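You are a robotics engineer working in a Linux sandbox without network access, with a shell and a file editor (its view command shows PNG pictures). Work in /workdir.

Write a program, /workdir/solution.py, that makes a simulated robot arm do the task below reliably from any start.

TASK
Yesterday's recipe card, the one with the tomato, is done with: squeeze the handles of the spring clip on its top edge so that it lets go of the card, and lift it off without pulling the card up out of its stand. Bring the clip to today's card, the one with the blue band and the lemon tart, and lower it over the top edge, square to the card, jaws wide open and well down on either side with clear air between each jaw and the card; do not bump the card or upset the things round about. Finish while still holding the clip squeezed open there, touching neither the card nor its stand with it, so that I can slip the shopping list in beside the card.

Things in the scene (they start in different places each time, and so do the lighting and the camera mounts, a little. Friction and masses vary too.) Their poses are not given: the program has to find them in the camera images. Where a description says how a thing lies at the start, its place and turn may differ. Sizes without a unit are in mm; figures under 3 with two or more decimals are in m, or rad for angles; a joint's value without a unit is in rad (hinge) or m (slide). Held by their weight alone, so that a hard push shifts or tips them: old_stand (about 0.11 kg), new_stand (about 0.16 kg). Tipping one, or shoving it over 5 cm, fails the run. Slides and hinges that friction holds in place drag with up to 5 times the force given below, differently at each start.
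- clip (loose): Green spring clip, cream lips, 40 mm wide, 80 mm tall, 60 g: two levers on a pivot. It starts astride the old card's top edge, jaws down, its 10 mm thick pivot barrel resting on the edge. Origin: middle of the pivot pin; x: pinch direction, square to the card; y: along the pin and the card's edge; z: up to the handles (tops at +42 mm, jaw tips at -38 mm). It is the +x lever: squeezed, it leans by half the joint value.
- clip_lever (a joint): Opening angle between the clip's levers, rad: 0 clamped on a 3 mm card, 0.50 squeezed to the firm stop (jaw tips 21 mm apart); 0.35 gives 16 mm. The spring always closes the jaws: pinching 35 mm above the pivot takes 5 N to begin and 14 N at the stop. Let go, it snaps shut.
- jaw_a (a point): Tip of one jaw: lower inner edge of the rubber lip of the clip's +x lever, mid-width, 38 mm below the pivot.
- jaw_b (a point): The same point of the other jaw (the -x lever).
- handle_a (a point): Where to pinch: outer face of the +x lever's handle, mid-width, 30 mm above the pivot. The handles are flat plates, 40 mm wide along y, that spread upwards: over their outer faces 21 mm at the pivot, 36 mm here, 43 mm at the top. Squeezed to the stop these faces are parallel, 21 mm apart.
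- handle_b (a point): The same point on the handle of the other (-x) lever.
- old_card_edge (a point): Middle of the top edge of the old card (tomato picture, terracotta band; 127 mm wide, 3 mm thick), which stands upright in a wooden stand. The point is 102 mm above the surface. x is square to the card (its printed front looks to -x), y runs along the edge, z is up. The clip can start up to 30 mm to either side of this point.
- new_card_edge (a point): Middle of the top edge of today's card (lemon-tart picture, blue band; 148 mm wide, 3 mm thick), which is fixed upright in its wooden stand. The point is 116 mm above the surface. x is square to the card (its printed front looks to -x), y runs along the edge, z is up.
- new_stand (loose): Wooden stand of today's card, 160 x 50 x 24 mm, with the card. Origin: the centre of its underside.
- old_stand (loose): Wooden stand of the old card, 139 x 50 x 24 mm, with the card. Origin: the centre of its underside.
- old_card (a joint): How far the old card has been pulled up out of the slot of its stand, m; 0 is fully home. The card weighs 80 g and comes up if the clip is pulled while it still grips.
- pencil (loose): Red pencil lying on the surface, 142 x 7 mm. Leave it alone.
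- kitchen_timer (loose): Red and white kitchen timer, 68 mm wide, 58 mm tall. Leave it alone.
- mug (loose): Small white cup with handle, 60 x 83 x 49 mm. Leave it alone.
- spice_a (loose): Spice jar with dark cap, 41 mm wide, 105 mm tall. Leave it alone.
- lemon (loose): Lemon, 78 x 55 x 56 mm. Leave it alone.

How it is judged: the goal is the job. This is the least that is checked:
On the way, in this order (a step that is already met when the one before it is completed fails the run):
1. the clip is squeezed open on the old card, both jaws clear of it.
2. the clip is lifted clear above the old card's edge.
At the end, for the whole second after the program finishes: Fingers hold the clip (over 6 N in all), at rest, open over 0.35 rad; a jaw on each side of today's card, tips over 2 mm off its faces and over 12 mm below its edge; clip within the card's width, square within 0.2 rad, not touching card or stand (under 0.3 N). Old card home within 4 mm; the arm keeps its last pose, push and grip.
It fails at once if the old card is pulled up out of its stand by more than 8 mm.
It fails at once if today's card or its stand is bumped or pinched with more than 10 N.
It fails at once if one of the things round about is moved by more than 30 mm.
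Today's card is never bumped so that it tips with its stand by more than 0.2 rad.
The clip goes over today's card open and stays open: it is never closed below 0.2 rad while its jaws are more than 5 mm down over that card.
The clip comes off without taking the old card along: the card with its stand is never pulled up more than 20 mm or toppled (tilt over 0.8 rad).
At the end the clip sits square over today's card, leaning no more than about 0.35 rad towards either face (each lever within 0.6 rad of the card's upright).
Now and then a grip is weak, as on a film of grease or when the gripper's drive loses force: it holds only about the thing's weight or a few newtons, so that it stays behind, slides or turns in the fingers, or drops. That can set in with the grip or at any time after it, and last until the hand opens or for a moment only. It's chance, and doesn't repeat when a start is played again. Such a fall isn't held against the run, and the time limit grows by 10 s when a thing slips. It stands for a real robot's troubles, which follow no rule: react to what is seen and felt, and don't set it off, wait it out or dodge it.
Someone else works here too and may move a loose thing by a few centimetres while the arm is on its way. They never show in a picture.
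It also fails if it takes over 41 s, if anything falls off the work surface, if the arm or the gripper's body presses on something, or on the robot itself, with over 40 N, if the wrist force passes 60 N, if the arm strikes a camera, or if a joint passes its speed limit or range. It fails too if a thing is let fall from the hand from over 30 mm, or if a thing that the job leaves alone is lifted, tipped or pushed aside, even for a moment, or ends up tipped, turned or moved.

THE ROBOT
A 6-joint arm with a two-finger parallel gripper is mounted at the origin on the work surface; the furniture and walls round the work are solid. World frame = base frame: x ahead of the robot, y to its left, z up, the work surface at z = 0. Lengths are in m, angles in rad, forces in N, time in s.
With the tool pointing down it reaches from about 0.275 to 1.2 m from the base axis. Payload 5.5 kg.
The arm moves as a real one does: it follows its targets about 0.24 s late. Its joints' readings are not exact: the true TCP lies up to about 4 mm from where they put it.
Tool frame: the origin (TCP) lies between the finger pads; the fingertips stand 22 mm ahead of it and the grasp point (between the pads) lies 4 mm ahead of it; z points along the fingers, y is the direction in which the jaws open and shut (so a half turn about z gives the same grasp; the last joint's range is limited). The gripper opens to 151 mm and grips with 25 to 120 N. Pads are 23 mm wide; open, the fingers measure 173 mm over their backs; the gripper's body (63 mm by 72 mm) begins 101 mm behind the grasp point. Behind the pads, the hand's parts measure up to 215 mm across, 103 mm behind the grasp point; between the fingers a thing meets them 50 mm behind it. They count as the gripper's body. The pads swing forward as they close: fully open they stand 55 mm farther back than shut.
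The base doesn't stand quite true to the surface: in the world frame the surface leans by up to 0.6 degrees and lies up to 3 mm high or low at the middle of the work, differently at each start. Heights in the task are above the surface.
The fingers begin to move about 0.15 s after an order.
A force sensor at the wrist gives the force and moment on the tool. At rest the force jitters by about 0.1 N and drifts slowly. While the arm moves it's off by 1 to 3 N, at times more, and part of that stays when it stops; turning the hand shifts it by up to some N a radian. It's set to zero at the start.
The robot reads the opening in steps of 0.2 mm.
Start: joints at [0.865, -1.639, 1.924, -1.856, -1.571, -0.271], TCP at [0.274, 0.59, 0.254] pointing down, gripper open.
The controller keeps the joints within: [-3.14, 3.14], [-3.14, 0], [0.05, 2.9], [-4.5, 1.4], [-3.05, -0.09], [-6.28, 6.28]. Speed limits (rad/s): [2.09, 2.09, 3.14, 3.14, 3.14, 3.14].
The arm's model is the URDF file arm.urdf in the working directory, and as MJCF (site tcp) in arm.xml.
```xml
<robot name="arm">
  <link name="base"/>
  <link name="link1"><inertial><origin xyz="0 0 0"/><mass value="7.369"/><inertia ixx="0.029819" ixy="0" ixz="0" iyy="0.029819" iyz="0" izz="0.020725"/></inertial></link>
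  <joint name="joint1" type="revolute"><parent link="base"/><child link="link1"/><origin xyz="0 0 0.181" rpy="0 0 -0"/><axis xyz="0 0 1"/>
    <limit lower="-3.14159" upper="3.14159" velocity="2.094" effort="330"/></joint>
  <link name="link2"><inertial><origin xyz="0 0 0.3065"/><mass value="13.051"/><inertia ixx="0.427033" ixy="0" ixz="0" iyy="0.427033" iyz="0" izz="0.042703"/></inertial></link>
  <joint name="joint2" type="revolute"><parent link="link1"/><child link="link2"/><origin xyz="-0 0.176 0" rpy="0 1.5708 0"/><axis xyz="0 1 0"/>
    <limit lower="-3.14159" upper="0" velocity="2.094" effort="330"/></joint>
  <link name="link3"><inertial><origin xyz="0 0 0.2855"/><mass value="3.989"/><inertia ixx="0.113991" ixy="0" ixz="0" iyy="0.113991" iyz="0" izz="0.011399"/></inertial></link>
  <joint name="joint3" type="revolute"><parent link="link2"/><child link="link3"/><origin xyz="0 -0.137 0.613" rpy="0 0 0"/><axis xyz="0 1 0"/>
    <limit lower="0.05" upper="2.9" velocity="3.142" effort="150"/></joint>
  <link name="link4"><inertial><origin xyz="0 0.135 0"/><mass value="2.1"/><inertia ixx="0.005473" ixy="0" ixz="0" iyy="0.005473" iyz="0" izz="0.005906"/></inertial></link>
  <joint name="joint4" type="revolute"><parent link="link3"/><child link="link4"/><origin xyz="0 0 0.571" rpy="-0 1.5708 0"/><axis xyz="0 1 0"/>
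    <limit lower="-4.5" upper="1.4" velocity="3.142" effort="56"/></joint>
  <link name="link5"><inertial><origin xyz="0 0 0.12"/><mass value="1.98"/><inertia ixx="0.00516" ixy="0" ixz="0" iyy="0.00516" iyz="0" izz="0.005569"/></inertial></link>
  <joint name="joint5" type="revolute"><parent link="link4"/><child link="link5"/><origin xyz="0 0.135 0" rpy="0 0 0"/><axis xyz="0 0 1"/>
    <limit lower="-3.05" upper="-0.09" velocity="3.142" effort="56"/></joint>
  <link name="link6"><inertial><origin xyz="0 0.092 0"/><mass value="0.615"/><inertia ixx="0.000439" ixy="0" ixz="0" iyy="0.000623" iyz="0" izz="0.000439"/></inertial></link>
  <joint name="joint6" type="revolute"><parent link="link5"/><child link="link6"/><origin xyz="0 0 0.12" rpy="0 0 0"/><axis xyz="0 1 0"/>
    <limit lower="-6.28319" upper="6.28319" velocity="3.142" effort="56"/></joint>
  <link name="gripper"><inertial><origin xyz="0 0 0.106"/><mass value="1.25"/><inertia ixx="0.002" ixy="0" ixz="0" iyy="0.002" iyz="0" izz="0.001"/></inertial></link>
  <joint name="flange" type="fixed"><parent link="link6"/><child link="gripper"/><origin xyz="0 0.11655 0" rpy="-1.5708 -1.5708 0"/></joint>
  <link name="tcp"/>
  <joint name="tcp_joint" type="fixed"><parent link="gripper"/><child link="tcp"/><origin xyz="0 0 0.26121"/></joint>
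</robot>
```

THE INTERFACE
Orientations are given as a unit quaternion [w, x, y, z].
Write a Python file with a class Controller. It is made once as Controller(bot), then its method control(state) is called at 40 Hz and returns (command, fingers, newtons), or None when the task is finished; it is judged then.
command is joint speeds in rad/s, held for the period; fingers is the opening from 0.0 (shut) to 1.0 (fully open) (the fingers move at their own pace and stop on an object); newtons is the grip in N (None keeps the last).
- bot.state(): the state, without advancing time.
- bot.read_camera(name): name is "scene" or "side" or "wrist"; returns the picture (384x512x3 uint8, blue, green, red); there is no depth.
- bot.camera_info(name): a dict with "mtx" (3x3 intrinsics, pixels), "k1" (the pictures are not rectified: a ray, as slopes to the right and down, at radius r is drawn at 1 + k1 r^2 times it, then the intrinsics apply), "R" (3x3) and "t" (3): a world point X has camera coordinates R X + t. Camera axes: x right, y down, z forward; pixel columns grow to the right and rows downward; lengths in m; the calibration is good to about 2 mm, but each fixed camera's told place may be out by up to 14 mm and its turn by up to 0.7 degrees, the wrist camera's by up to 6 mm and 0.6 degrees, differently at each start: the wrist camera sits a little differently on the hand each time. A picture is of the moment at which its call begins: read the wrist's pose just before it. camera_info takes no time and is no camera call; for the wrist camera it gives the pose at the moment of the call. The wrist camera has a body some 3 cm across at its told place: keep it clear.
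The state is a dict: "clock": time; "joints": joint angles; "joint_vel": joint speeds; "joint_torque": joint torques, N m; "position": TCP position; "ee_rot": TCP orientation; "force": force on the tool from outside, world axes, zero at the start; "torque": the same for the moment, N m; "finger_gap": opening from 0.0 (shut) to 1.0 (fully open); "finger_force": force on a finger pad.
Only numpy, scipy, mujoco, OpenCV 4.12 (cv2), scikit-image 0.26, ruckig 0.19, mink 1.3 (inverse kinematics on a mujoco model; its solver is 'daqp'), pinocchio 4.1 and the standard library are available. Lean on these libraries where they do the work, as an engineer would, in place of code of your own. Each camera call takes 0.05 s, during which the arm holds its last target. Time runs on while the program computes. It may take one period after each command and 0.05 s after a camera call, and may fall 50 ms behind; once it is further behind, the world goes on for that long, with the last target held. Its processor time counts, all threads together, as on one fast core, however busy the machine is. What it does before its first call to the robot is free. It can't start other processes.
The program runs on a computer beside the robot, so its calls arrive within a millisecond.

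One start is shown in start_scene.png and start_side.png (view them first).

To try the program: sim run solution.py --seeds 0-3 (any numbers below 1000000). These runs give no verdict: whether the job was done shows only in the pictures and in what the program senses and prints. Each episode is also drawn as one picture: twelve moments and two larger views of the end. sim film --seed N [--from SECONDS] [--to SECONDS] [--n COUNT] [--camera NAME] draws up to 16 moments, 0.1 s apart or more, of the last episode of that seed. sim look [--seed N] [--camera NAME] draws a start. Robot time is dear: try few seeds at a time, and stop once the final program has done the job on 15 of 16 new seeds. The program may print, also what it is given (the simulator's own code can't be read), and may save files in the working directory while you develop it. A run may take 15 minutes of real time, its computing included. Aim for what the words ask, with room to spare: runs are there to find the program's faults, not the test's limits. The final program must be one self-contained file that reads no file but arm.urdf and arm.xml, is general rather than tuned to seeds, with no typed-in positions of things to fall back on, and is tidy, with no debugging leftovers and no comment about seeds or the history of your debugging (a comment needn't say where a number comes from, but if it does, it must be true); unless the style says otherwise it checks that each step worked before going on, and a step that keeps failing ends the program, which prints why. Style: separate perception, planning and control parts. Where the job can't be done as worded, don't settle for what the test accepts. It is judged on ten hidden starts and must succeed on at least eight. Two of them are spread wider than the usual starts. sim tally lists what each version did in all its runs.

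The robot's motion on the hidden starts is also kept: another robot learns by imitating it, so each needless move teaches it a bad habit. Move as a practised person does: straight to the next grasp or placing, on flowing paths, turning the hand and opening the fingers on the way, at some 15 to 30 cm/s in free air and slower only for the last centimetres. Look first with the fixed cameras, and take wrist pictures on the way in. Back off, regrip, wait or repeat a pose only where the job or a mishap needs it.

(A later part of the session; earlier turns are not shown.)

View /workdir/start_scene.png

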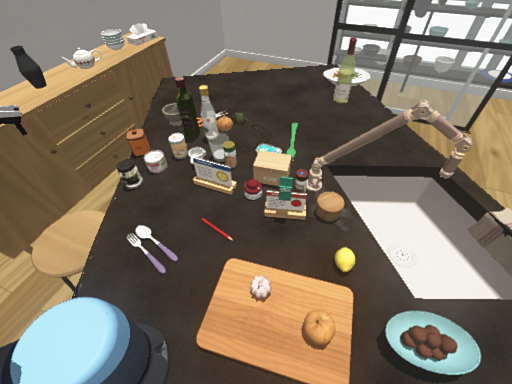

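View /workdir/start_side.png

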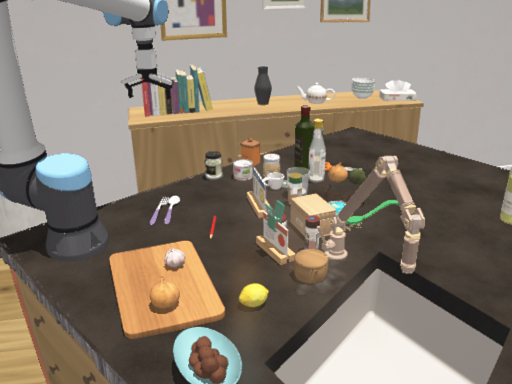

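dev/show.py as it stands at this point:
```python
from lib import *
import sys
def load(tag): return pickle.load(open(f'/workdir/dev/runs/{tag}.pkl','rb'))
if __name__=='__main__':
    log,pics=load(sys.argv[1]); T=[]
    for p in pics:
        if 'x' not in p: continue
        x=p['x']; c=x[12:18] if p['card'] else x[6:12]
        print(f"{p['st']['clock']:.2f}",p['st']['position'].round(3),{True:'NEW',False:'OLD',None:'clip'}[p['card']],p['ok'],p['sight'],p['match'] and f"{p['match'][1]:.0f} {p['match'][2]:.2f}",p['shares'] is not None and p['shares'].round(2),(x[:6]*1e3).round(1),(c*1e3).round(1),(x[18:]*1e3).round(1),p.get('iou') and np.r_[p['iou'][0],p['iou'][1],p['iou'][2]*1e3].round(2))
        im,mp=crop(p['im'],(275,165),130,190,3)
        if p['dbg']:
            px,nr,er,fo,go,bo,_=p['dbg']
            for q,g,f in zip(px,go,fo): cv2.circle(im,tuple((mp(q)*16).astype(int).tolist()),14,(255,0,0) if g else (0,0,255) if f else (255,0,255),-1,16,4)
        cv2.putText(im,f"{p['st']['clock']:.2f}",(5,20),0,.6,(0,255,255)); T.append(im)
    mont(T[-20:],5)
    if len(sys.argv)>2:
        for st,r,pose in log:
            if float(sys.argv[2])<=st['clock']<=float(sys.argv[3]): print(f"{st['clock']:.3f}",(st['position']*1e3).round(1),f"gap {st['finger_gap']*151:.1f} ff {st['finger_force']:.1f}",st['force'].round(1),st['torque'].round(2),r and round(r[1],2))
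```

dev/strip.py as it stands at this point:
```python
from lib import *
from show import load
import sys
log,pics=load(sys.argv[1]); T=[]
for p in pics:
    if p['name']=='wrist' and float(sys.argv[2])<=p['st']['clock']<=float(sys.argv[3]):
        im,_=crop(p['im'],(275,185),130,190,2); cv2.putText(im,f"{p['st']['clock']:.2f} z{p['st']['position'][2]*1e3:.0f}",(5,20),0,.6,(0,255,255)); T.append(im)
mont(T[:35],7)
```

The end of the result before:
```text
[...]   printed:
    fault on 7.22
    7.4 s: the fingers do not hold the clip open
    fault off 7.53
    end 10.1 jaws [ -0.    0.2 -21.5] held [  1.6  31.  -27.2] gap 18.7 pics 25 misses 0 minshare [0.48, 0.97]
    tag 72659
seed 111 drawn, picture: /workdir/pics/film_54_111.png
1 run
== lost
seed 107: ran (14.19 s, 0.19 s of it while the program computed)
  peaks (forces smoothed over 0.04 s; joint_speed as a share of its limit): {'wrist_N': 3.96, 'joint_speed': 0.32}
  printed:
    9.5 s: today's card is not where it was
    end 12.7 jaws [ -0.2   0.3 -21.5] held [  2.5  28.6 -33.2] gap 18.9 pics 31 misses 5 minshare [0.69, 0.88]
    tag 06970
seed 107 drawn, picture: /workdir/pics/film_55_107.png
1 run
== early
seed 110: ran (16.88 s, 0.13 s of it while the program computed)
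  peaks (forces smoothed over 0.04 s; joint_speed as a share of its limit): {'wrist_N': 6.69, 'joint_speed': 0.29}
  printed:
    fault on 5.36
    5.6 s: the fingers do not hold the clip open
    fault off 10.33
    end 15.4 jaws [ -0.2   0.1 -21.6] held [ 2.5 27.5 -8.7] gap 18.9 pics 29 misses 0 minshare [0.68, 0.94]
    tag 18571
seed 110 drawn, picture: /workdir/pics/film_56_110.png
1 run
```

```bash
cd /workdir/dev; python show.py 18571 5.2 7 | cut -c1-100 | tail -66 | awk 'NR%3==0'; python show.py 98700 4.5 12.5 | cut -c1-210 | awk 'NR<32 || NR%4==0'; python strip.py 98700 4.3 20
```

View /workdir/dev/m.png

```text
5.258 [498.6  31.8 141.3] gap 18.9 ff 39.8 [ 0.3  0.4 -1.2] [-0.02 -0.   -0.01] 0.0
5.383 [498.8  31.8 148.3] gap 18.9 ff 39.8 [ 0.5  0.5 -0.3] [-0.05 -0.03  0.01] 0.0
5.458 [498.8  31.8 152.6] gap 18.9 ff 39.8 [-0.  -0.6 -1. ] [-0.03 -0.    0.  ] 0.0
5.533 [498.8  31.8 157.7] gap 18.9 ff 39.8 [ 0.6  0.  -1.6] [-0.04 -0.    0.01] 0.0
5.658 [498.9  31.7 166.9] gap 37.1 ff 5.1 [1.1 0.3 0.4] [-0.05 -0.02 -0.01] 0.0
5.733 [499.2  31.7 170.2] gap 40.4 ff 4.6 [0.9 0.6 0.8] [-0.06 -0.05  0.  ] 0.0
5.808 [499.1  31.7 169.3] gap 40.4 ff 4.6 [ 0.5  0.2 -0.6] [-0.04  0.02  0.01] 0.0
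5.883 [498.9  31.7 167.8] gap 40.4 ff 4.6 [-0.3  0.2 -0.8] [-0.03 -0.02 -0.01] 0.0
5.958 [498.8  31.8 166.7] gap 40.4 ff 4.6 [-0.2  0.7 -0.9] [-0.04 -0.03 -0.  ] 0.0
6.033 [498.8  31.8 166. ] gap 40.4 ff 4.5 [-0.5  0.1 -1. ] [-0.07  0.1  -0.  ] 0.0
6.158 [498.8  31.8 165.4] gap 40.4 ff 4.5 [-0.2  0.2 -0.9] [-0.07  0.07  0.01] 0.0
6.233 [498.7  31.8 165.8] gap 40.4 ff 4.6 [-0.3  0.1 -2. ] [-0.03 -0.01  0.02] 0.0
6.308 [498.6  31.8 168.5] gap 40.4 ff 4.6 [-0.2  0.5 -1.2] [-0.04 -0.03  0.02] 0.0
6.383 [498.7  31.8 174. ] gap 40.4 ff 4.6 [-0.7  0.2 -0.9] [-0.04 -0.01 -0.  ] 0.0
6.458 [498.8  31.8 181.5] gap 40.4 ff 4.6 [ 0.3  0.6 -0.2] [-0.04 -0.01 -0.01] 0.0
6.533 [499.   31.7 190.1] gap 40.4 ff 4.6 [ 1.   0.5 -0.6] [-0.02 -0.02  0.01] 0.0
6.608 [499.1  31.7 198.9] gap 40.4 ff 4.6 [ 1.  -0.1 -0.7] [-0.02 -0.01  0.01] 0.0
6.683 [499.1  31.7 207.4] gap 40.4 ff 4.6 [-0.1 -0.2 -0.8] [-0.03 -0.03  0.  ] 0.0
6.758 [499.3  31.4 214.4] gap 40.4 ff 4.6 [-0.5  0.8 -0.1] [ 0.01 -0.   -0.  ] 0.0
6.833 [499.9  30.3 219. ] gap 40.4 ff 4.6 [-0.9  1.3  0.3] [ 0.1   0.05 -0.01] 0.0
6.908 [501.4  27.2 221.2] gap 40.4 ff 4.6 [-0.6  0.9  0.3] [0.13 0.06 0.02] 0.0
6.983 [504.3  21.5 222. ] gap 40.4 ff 4.6 [-1.2  1.9  0.2] [0.14 0.09 0.01] 0.0
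2.98 [ 0.534 -0.005  0.208] OLD True 1 46 0.75 [0.89 0.76 1.  ] [ 0.3 -0.3  3.6 -1.3 -1.4 -0.2] [ 593.5 -128.2   98.5  -27.2    1.2   -6.9] [ 5.5 -0.   0.   0.   0. ] None
3.25 [ 0.56  -0.067  0.207] OLD True 2 71 0.81 [0.93 0.98 0.88] [ 0.4 -0.2  3.4 -1.1 -1.8  0.1] [ 593.2 -128.    99.   -27.5    3.2   -7.7] [6.8 0.  0.  0.  0. ] None
3.52 [ 0.583 -0.112  0.205] OLD True 3 68 0.77 [0.96 0.92 0.98] [ 0.5 -0.2  3.4 -1.3 -2.2  0.7] [ 592.7 -127.9   99.4  -29.7    4.1   -6.9] [ 7.1 -0.   0.   0.   0. ] None
3.80 [ 0.592 -0.121  0.198] OLD True 4 69 0.80 [0.89 0.92 0.92] [ 0.5 -0.2  3.4 -1.3 -2.2  0.8] [ 592.6 -127.9   99.3  -30.2    4.    -6.5] [ 7.1 -0.   0.   0.   0. ] None
3.95 [ 0.593 -0.121  0.185] OLD True 5 69 0.80 [0.88 0.91 0.9 ] [ 0.5 -0.2  3.3 -1.4 -2.   0.9] [ 592.7 -128.    99.4  -30.5    4.4   -6.1] [ 7.2 -0.   0.   0.   0. ] None
4.10 [ 0.593 -0.121  0.177] OLD True 6 72 0.84 [0.86 0.89 0.98] [ 0.4 -0.2  3.4 -1.5 -1.8  0.9] [ 592.7 -128.    99.4  -30.6    4.7   -6. ] [ 7.2 -0.   0.   0.   0. ] None
4.25 [ 0.593 -0.121  0.168] OLD True 7 71 0.81 [0.9  0.92 0.97] [ 0.4 -0.3  3.4 -1.7 -1.5  1. ] [ 592.8 -128.2   99.5  -30.9    4.9   -6.1] [ 7.3 -0.   0.   0.   0. ] None
4.53 [ 0.593 -0.121  0.151] OLD True 8 73 0.83 [0.93 0.88 1.  ] [ 0.3 -0.3  3.4 -2.  -1.3  0.8] [ 592.8 -128.2   99.7  -31.1    5.1   -5.7] [ 7.3 -0.   0.   0.   0. ] None
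5.47 [ 0.593 -0.121  0.155] clip None 0 None False [ 0.7 -0.3  3.3 -2.  -3.2  0.3] [ 592.7 -128.2   99.7  -31.2    5.    -3.8] [ 7.3 -0.   1.3 48.2 -3.5] [ 0.56  0.67  0.   49.31  0.  ]
5.55 [ 0.593 -0.121  0.155] clip None 0 None False [ 0.9 -0.3  3.3 -2.1 -4.1  0.1] [ 592.7 -128.2   99.8  -31.4    5.    -3. ] [ 7.3 -0.   1.6 47.8 -6.3] [  0.67   0.69   1.31  48.21 -33.5 ]
6.55 [ 0.593 -0.121  0.203] OLD True 9 36 0.75 [0.98 0.88 0.  ] [ 1.  -0.3  3.3 -1.9 -4.3 -0.1] [ 592.4 -128.2   99.8  -30.6    5.    -2.6] [  7.3  -0.    1.9  47.4 -10.2] [  0.73   0.74   1.56  47.82 -36.3 ]
6.70 [ 0.593 -0.121  0.204] OLD True 10 37 0.77 [0.98 0.91 0.  ] [ 1.1 -0.3  3.2 -1.8 -4.9 -0.4] [ 592.3 -128.3   99.9  -30.2    4.8   -2. ] [  7.3  -0.    1.9  47.2 -12.5] [  0.73   0.73   1.86  47.36 -10.25]
6.85 [ 0.593 -0.122  0.2  ] OLD True 11 35 0.76 [0.97 0.9  0.  ] [ 1.2 -0.2  3.2 -1.8 -5.4 -0.5] [ 592.3 -128.3  100.   -29.8    4.6   -1.3] [  7.3  -0.    2.   47.1 -13.7] [  0.74   0.74   1.94  47.19 -12.45]
7.00 [ 0.593 -0.122  0.191] OLD True 12 37 0.80 [0.98 0.9  0.  ] [ 1.3 -0.2  3.2 -1.8 -5.7 -0.7] [ 592.3 -128.2  100.1  -29.8    4.4   -0.9] [  7.3  -0.    2.   47.1 -14.4] [  0.75   0.75   1.97  47.11 -13.67]
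7.28 [ 0.593 -0.122  0.172] OLD True 13 35 0.77 [0.98 0.87 0.  ] [ 1.3 -0.2  3.2 -1.7 -6.  -0.7] [ 592.4 -128.   100.2  -30.2    4.6   -0.5] [  7.3  -0.    2.   47.3 -13.5] [  0.7    0.72   1.99  49.13 -44.43]
10.10 [ 0.593 -0.122  0.138] clip None 0 None False [ 1.3 -0.2  3.2 -1.7 -5.8 -0.8] [ 592.4 -128.   100.2  -30.     4.6   -0.6] [  7.3  -0.    2.3  23.9 -26.7] [  0.63   0.73   1.    25.31 -30.  ]
10.18 [ 0.593 -0.122  0.138] clip None 0 None False [ 1.3 -0.2  3.2 -1.7 -5.8 -0.9] [ 592.4 -128.   100.2  -29.9    4.7   -0.6] [  7.3  -0.    2.4  23.7 -28.6] [  0.72   0.74   2.29  23.92 -86.65]
12.47 [ 0.593 -0.122  0.138] clip None 0 None False [ 1.2 -0.2  3.2 -1.7 -5.5 -1. ] [ 592.4 -128.1  100.2  -29.7    4.6   -0.8] [  7.3  -0.    1.8  22.  -27.6] [  0.6    0.72   0.    25.31 -60.  ]
12.55 [ 0.593 -0.122  0.138] clip None 0 None False [ 1.1 -0.2  3.2 -1.7 -5.4 -1.1] [ 592.4 -128.1  100.2  -29.7    4.6   -0.9] [  7.3  -0.    2.1  21.3 -32.5] [  0.72   0.75   2.79  18.   -87.57]
14.40 [ 0.593 -0.121  0.138] clip None 0 None False [ 1.2 -0.2  3.2 -1.8 -5.4 -1. ] [ 592.4 -128.1  100.1  -29.7    4.5   -0.8] [  7.3  -0.    1.7  23.3 -67.1] [   0.62    0.7     1.     25.31 -120.  ]
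14.47 [ 0.593 -0.121  0.138] clip None 0 None False [ 1.2 -0.2  3.2 -1.9 -5.6 -0.9] [ 592.4 -128.1  100.1  -29.9    4.4   -0.8] [  7.3  -0.    1.6  22.3 -59.2] [  0.68   0.7    1.68  17.31 -67.14]
16.85 [ 0.593 -0.12   0.138] clip None 0 None False [ 1.2 -0.2  3.2 -1.9 -5.6 -0.9] [ 592.4 -128.1  100.1  -29.9    4.4   -0.8] [ 7.3 -0.   0.  33.3  0. ] [   0.57    0.64    2.     25.31 -120.  ]
17.12 [ 0.592 -0.12   0.142] clip None 0 None False [ 1.2 -0.2  3.2 -1.9 -5.6 -0.9] [ 592.4 -128.1  100.1  -29.9    4.4   -0.8] [ 7.3 -0.   0.  33.3  0. ] [   0.56    0.63    0.     25.31 -120.  ]
17.40 [ 0.593 -0.12   0.159] clip None 0 None False [ 1.2 -0.2  3.2 -1.9 -5.6 -0.9] [ 592.4 -128.1  100.1  -29.9    4.4   -0.8] [ 7.3 -0.   0.  33.3  0. ] [   0.59    0.65    2.     25.31 -120.  ]
17.68 [ 0.593 -0.12   0.18 ] clip None 0 None False [ 1.2 -0.2  3.2 -1.9 -5.6 -0.9] [ 592.4 -128.1  100.1  -29.9    4.4   -0.8] [ 7.3 -0.   0.  33.3  0. ] [  0.61   0.66   1.    25.31 -60.  ]
18.18 [ 0.586 -0.094  0.225] clip None 0 None False [ 1.2 -0.2  3.2 -1.9 -5.6 -0.9] [ 592.4 -128.1  100.1  -29.9    4.4   -0.8] [ 7.3 -0.   0.  33.3  0. ] [  0.62   0.66   1.    25.31 -60.  ]
18.68 [0.571 0.03  0.226] clip None 0 None False [ 1.2 -0.2  3.2 -1.9 -5.6 -0.9] [ 592.4 -128.1  100.1  -29.9    4.4   -0.8] [ 7.3 -0.   0.  33.3  0. ] [  0.63   0.67   2.    25.31 -60.  ]
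18.95 [0.562 0.1   0.226] NEW True 1 75 0.85 [0.99 0.32 0.  ] [ 1.2 -0.4  3.3 -2.3 -5.5 -0.9] [ 542.9  162.   116.6 -274.7    1.9    1.4] [ 7.3 -0.  -1.2 29.   0.1] [  0.63   0.66   0.    33.31 -90.  ]
19.23 [0.554 0.152 0.224] NEW True 2 59 0.81 [0.97 0.33 0.  ] [ 1.2 -0.4  3.3 -2.3 -5.4 -1. ] [ 542.7  161.6  116.8 -275.     2.4    2.5] [ 7.3 -0.  -1.1 28.6  0.5] [  0.62   0.65  -0.17  24.97 -59.91]
19.50 [0.549 0.166 0.221] NEW True 3 52 0.83 [1.   0.36 0.  ] [ 1.2 -0.3  3.3 -2.1 -5.5 -1. ] [ 542.8  161.5  117.  -275.5    1.2    2.8] [ 7.3 -0.  -1.1 27.2  0.6] [  0.63   0.65  -1.11  24.56 -29.54]
19.75 [0.544 0.163 0.21 ] NEW True 4 50 0.79 [0.98 0.38 0.  ] [ 1.2 -0.3  3.3 -2.  -5.5 -1. ] [ 543.   161.5  117.2 -275.8    0.5    3.1] [ 7.3 -0.  -1.  26.4  0.8] [   0.62    0.66    2.89   23.21 -119.37]
19.90 [0.543 0.163 0.198] NEW True 5 49 0.78 [0.99 0.32 0.  ] [ 1.2 -0.3  3.3 -2.  -5.5 -1. ] [ 543.1  161.3  117.5 -275.8   -0.1    3.1] [ 7.3 -0.  -1.1 25.2  2. ] [  0.64   0.66  -1.04  26.43 -59.23]
4.625 [ 592.9 -120.9  149.4] gap 69.9 ff 0.0 [-0.3 -0.  -0.2] [-0.02 -0.02 -0.02] 0.3
4.725 [ 593.  -120.9  149. ] gap 69.9 ff 0.0 [-0.2 -0.2  0.1] [-0.03 -0.04 -0.01] 0.28
4.825 [ 593.  -121.   148.9] gap 55.8 ff 0.0 [-0.2 -0.2 -0. ] [-0.02 -0.03  0.  ] 0.25
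4.925 [ 593.  -121.   148.8] gap 42.1 ff 1.9 [-0.7 -0.1  1.8] [ 0.02  0.2  -0.01] 0.22
5.025 [ 593.4 -121.2  150. ] gap 37.6 ff 8.8 [-3.   0.9 12.9] [0.37 1.31 0.  ] 0.19
5.125 [ 593.4 -121.2  151.7] gap 33.0 ff 8.3 [-1.1 -0.2  5.7] [ 0.08  0.63 -0.  ] 0.16
5.225 [ 593.2 -121.1  153.3] gap 28.7 ff 8.4 [-0.2 -0.2 -0.3] [-0.05 -0.02 -0.01] 0.13
5.325 [ 593.  -121.   154.4] gap 24.2 ff 9.8 [-0.2  0.2 -0.1] [-0.   -0.01 -0.01] 0.0
5.425 [ 593.2 -121.1  155.1] gap 19.9 ff 13.5 [-0.8  0.3  4.2] [ 0.14  0.26 -0.02] 0.0
5.625 [ 593.3 -121.1  155.4] gap 17.9 ff 40.5 [-0.9  0.2  4.1] [0.14 0.19 0.  ] 0.0
5.725 [ 593.2 -121.2  155.7] gap 17.9 ff 40.0 [-0.4 -0.2 -1.4] [ 0.01 -0.04 -0.01] 0.0
5.825 [ 593.  -121.6  157.7] gap 17.9 ff 40.0 [-0.2 -0.2  0.4] [-0.06 -0.04 -0.01] 0.0
5.925 [ 593.  -121.4  158.3] gap 17.9 ff 40.0 [ 0.1 -0.4 -1. ] [-0.02 -0.02  0.  ] 0.0
6.025 [ 592.9 -121.2  161.7] gap 17.9 ff 40.0 [-0.4 -0.2 -1.6] [-0.04 -0.01 -0.01] 0.0
6.125 [ 593.  -121.2  169.3] gap 17.9 ff 40.0 [ 0.1 -1.2 -0.4] [-0.05 -0.04  0.  ] 0.0
6.225 [ 593.2 -121.3  178.5] gap 17.9 ff 40.0 [ 0.8 -0.5 -0.8] [-0.01 -0.02 -0.  ] 0.0
6.325 [ 593.3 -121.3  188.2] gap 17.9 ff 40.0 [ 0.2 -0.1 -0.2] [-0.01 -0.02  0.01] 0.0
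6.425 [ 593.4 -121.3  196.9] gap 17.9 ff 40.0 [-0.   0.1  0.4] [-0.02 -0.03  0.01] 0.0
6.525 [ 593.4 -121.3  201.9] gap 17.9 ff 40.0 [-0.3 -0.2 -0.4] [-0.02 -0.02  0.01] 0.0
6.675 [ 593.2 -121.3  203.7] gap 17.9 ff 40.0 [-0.4 -0.2 -0.5] [-0.01 -0.03 -0.01] 0.0
6.825 [ 592.8 -121.8  201.3] gap 17.9 ff 40.0 [-0.   0.   0.5] [-0.05  0.   -0.01] 0.0
6.975 [ 592.6 -121.9  192.9] gap 17.9 ff 40.0 [ 0.2 -0.3 -0.7] [-0.03 -0.01  0.01] 0.0
7.125 [ 592.5 -121.9  182.6] gap 17.9 ff 40.0 [ 0.2 -0.4 -0.1] [-0.03 -0.02 -0.01] 0.0
7.225 [ 592.6 -121.8  175.7] gap 17.9 ff 40.0 [-0.7  0.  -1.2] [-0.03 -0.05 -0.  ] 0.0
7.375 [ 592.3 -121.7  167.7] gap 17.9 ff 40.0 [ 0.4  0.2 -0.4] [-0.03 -0.02  0.  ] 0.0
7.475 [ 592.4 -121.6  166.1] gap 17.9 ff 40.0 [-0.2  0.1 -0.7] [-0.   -0.01 -0.01] 0.0
7.575 [ 592.6 -121.7  165.2] gap 17.9 ff 40.0 [-0.1  0.4 -0.3] [-0.02 -0.03 -0.02] 0.0
7.675 [ 592.6 -121.6  163.5] gap 17.9 ff 40.0 [ 0.2 -0.1  0. ] [-0.04 -0.03 -0.01] 0.0
7.775 [ 592.6 -121.6  161.6] gap 17.9 ff 40.0 [ 0.1  0.1 -0.5] [-0.03 -0.03  0.01] 0.0
7.875 [ 592.6 -121.6  159.6] gap 17.9 ff 40.0 [-0.   0.  -0.1] [-0.02 -0.04  0.01] 0.0
7.975 [ 592.6 -121.6  157.6] gap 17.9 ff 40.0 [-0.2  0.3 -0.5] [-0.03 -0.03 -0.01] 0.0
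8.075 [ 592.6 -121.6  155.6] gap 17.9 ff 40.0 [-0.1  0.1 -0.4] [-0.03 -0.02 -0.01] 0.0
8.175 [ 593.4 -122.   154.9] gap 17.9 ff 43.2 [-5.2  3.9 25.7] [ 1.64  2.45 -0.02] 0.35
8.275 [ 593.4 -122.   155.1] gap 20.6 ff 11.2 [-0.1  0.5  0.2] [ 0.02  0.07 -0.  ] 0.35
8.375 [ 592.7 -121.6  154.6] gap 36.1 ff 5.4 [-0.2  0.2 -0.4] [-0.02  0.01 -0.  ] 0.35
8.475 [ 592.7 -121.7  154.8] gap 51.9 ff 0.0 [-0.1  0.2  0.4] [-0.02 -0.02  0.01] 0.35
8.575 [ 592.7 -121.7  155. ] gap 52.9 ff 0.0 [-0.2 -0.   0.4] [-0.02 -0.02 -0.01] 0.35
8.675 [ 592.8 -121.7  154.2] gap 52.9 ff 0.0 [-0.1  0.2  0.6] [-0.01 -0.02 -0.02] 0.35
8.775 [ 592.8 -121.7  150.8] gap 52.9 ff 0.0 [ 0.2 -0.3  0.8] [-0.04 -0.02 -0.  ] 0.35
8.875 [ 592.7 -121.7  146.2] gap 52.9 ff 0.0 [-0.1  0.1  0.3] [-0.03 -0.02  0.  ] 0.35
8.975 [ 592.7 -121.7  141.3] gap 52.9 ff 0.0 [-0.   0.8 -0.6] [-0.03 -0.02 -0.01] 0.35
9.075 [ 592.7 -121.7  136.5] gap 52.9 ff 0.0 [-0.4 -0.5  0. ] [-0.02 -0.03 -0.02] 0.35
9.175 [ 592.6 -121.6  133.4] gap 52.9 ff 0.0 [ 0.1 -0.1  0. ] [-0.03 -0.02 -0.  ] 0.3
9.275 [ 592.6 -121.6  132.5] gap 52.9 ff 0.0 [0.  0.1 0.2] [-0.04 -0.02 -0.  ] 0.3
9.375 [ 592.6 -121.7  132.3] gap 46.7 ff 0.0 [-0.1 -0.   0.3] [-0.03 -0.03  0.  ] 0.28
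9.475 [ 592.7 -121.7  132.3] gap 45.0 ff 0.0 [-0.  -0.   0.3] [-0.04 -0.02 -0.01] 0.25
9.575 [ 592.6 -121.6  132.8] gap 41.9 ff 0.0 [-0.3  0.1  0.1] [-0.01 -0.03 -0.02] 0.22
9.675 [ 592.6 -121.6  134.1] gap 37.6 ff 5.6 [ 0.3 -0.3 -0.7] [-0.02 -0.03  0.01] 0.19
9.775 [ 592.6 -121.6  135.5] gap 33.0 ff 7.5 [-0.1  0.6 -0.8] [-0.02 -0.03 -0.  ] 0.16
9.875 [ 592.6 -121.6  136.8] gap 28.7 ff 9.4 [ 0.  -0.2 -0.7] [-0.02 -0.03 -0.  ] 0.13
9.975 [ 592.6 -121.6  137.8] gap 24.2 ff 11.3 [ 0.1 -0.2 -0. ] [-0.03 -0.02  0.  ] 0.0
10.075 [ 592.7 -121.7  138.3] gap 19.9 ff 18.2 [ 0.3 -0.  -0.3] [-0.04 -0.02  0.  ] 0.0
10.275 [ 592.6 -121.6  138.4] gap 18.9 ff 41.5 [ 0.3 -0.2 -0.4] [-0.03 -0.03 -0.01] 0.0
10.375 [ 592.5 -121.5  139. ] gap 18.9 ff 41.5 [ 0.2 -0.8 -0.7] [-0.03 -0.01  0.  ] 0.0
10.475 [ 592.6 -121.6  140.9] gap 18.9 ff 41.5 [-0.  -0.2  0.5] [-0.03 -0.04 -0.  ] 0.0
10.575 [ 592.7 -121.6  141.3] gap 18.9 ff 41.5 [ 0.2 -0.1  0.1] [-0.02 -0.03 -0.  ] 0.0
10.675 [ 592.6 -121.6  140. ] gap 18.9 ff 41.5 [ 0.  -0.3  0.1] [-0.03 -0.02  0.  ] 0.0
10.775 [ 592.6 -121.6  138.2] gap 18.9 ff 41.5 [ 0.6 -0.2 -0.3] [-0.02 -0.03 -0.  ] 0.0
10.875 [ 592.5 -121.5  136.9] gap 18.9 ff 41.5 [ 0.3 -0.5 -0.8] [-0.01 -0.02 -0.01] 0.35
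10.975 [ 592.5 -121.5  136.8] gap 18.9 ff 41.5 [-0.1 -0.4 -0.6] [-0.03 -0.02 -0.  ] 0.35
11.075 [ 592.5 -121.5  137. ] gap 33.3 ff 6.5 [-0.3 -0.4 -0.1] [-0.04 -0.01 -0.02] 0.35
11.175 [ 592.6 -121.5  137.2] gap 49.3 ff 0.0 [-0.1 -0.3  0.6] [-0.04 -0.01 -0.01] 0.35
11.275 [ 592.6 -121.5  137.3] gap 52.9 ff 0.0 [ 0.  -0.4  0.3] [-0.03  0.   -0.  ] 0.35
11.375 [ 592.6 -121.6  136.8] gap 52.9 ff 0.0 [-0.  -0.3  0.5] [-0.03 -0.03  0.01] 0.35
11.475 [ 592.6 -121.6  134.8] gap 52.9 ff 0.0 [0.1 0.1 0.1] [-0.02 -0.03 -0.01] 0.35
11.575 [ 592.5 -121.5  132.9] gap 52.9 ff 0.0 [ 0.3 -0.  -0.2] [-0.02 -0.02  0.  ] 0.3
11.675 [ 592.5 -121.5  132.4] gap 52.9 ff 0.0 [0.2 0.  0.1] [-0.02 -0.04  0.01] 0.3
11.775 [ 592.6 -121.5  132.3] gap 45.2 ff 0.0 [ 0.2 -0.3  0. ] [-0.02 -0.02 -0.  ] 0.28
11.875 [ 592.5 -121.5  132.3] gap 45.0 ff 0.0 [ 0.1 -0.3  0.1] [-0.01 -0.01  0.  ] 0.25
11.975 [ 592.5 -121.5  133.1] gap 40.7 ff 0.0 [0.1 0.1 0. ] [-0.01 -0.03 -0.01] 0.22
12.075 [ 592.5 -121.5  134.4] gap 36.4 ff 5.9 [-0.2 -0.3 -0.6] [-0.05 -0.08 -0.01] 0.19
12.175 [ 592.5 -121.5  135.8] gap 32.1 ff 8.2 [-0.2  0.2  0. ] [-0.03 -0.02 -0.  ] 0.16
12.275 [ 592.5 -121.5  137.1] gap 27.5 ff 10.4 [-0.3 -0.2 -0.6] [-0.03 -0.02 -0.01] 0.13
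12.375 [ 592.5 -121.5  138. ] gap 23.2 ff 12.8 [ 0.2  0.  -0.5] [-0.03 -0.05 -0.  ] 0.0
12.475 [ 592.6 -121.5  138.4] gap 19.1 ff 32.4 [-0.   0.2 -0.7] [-0.02 -0.03 -0.01] 0.0
```

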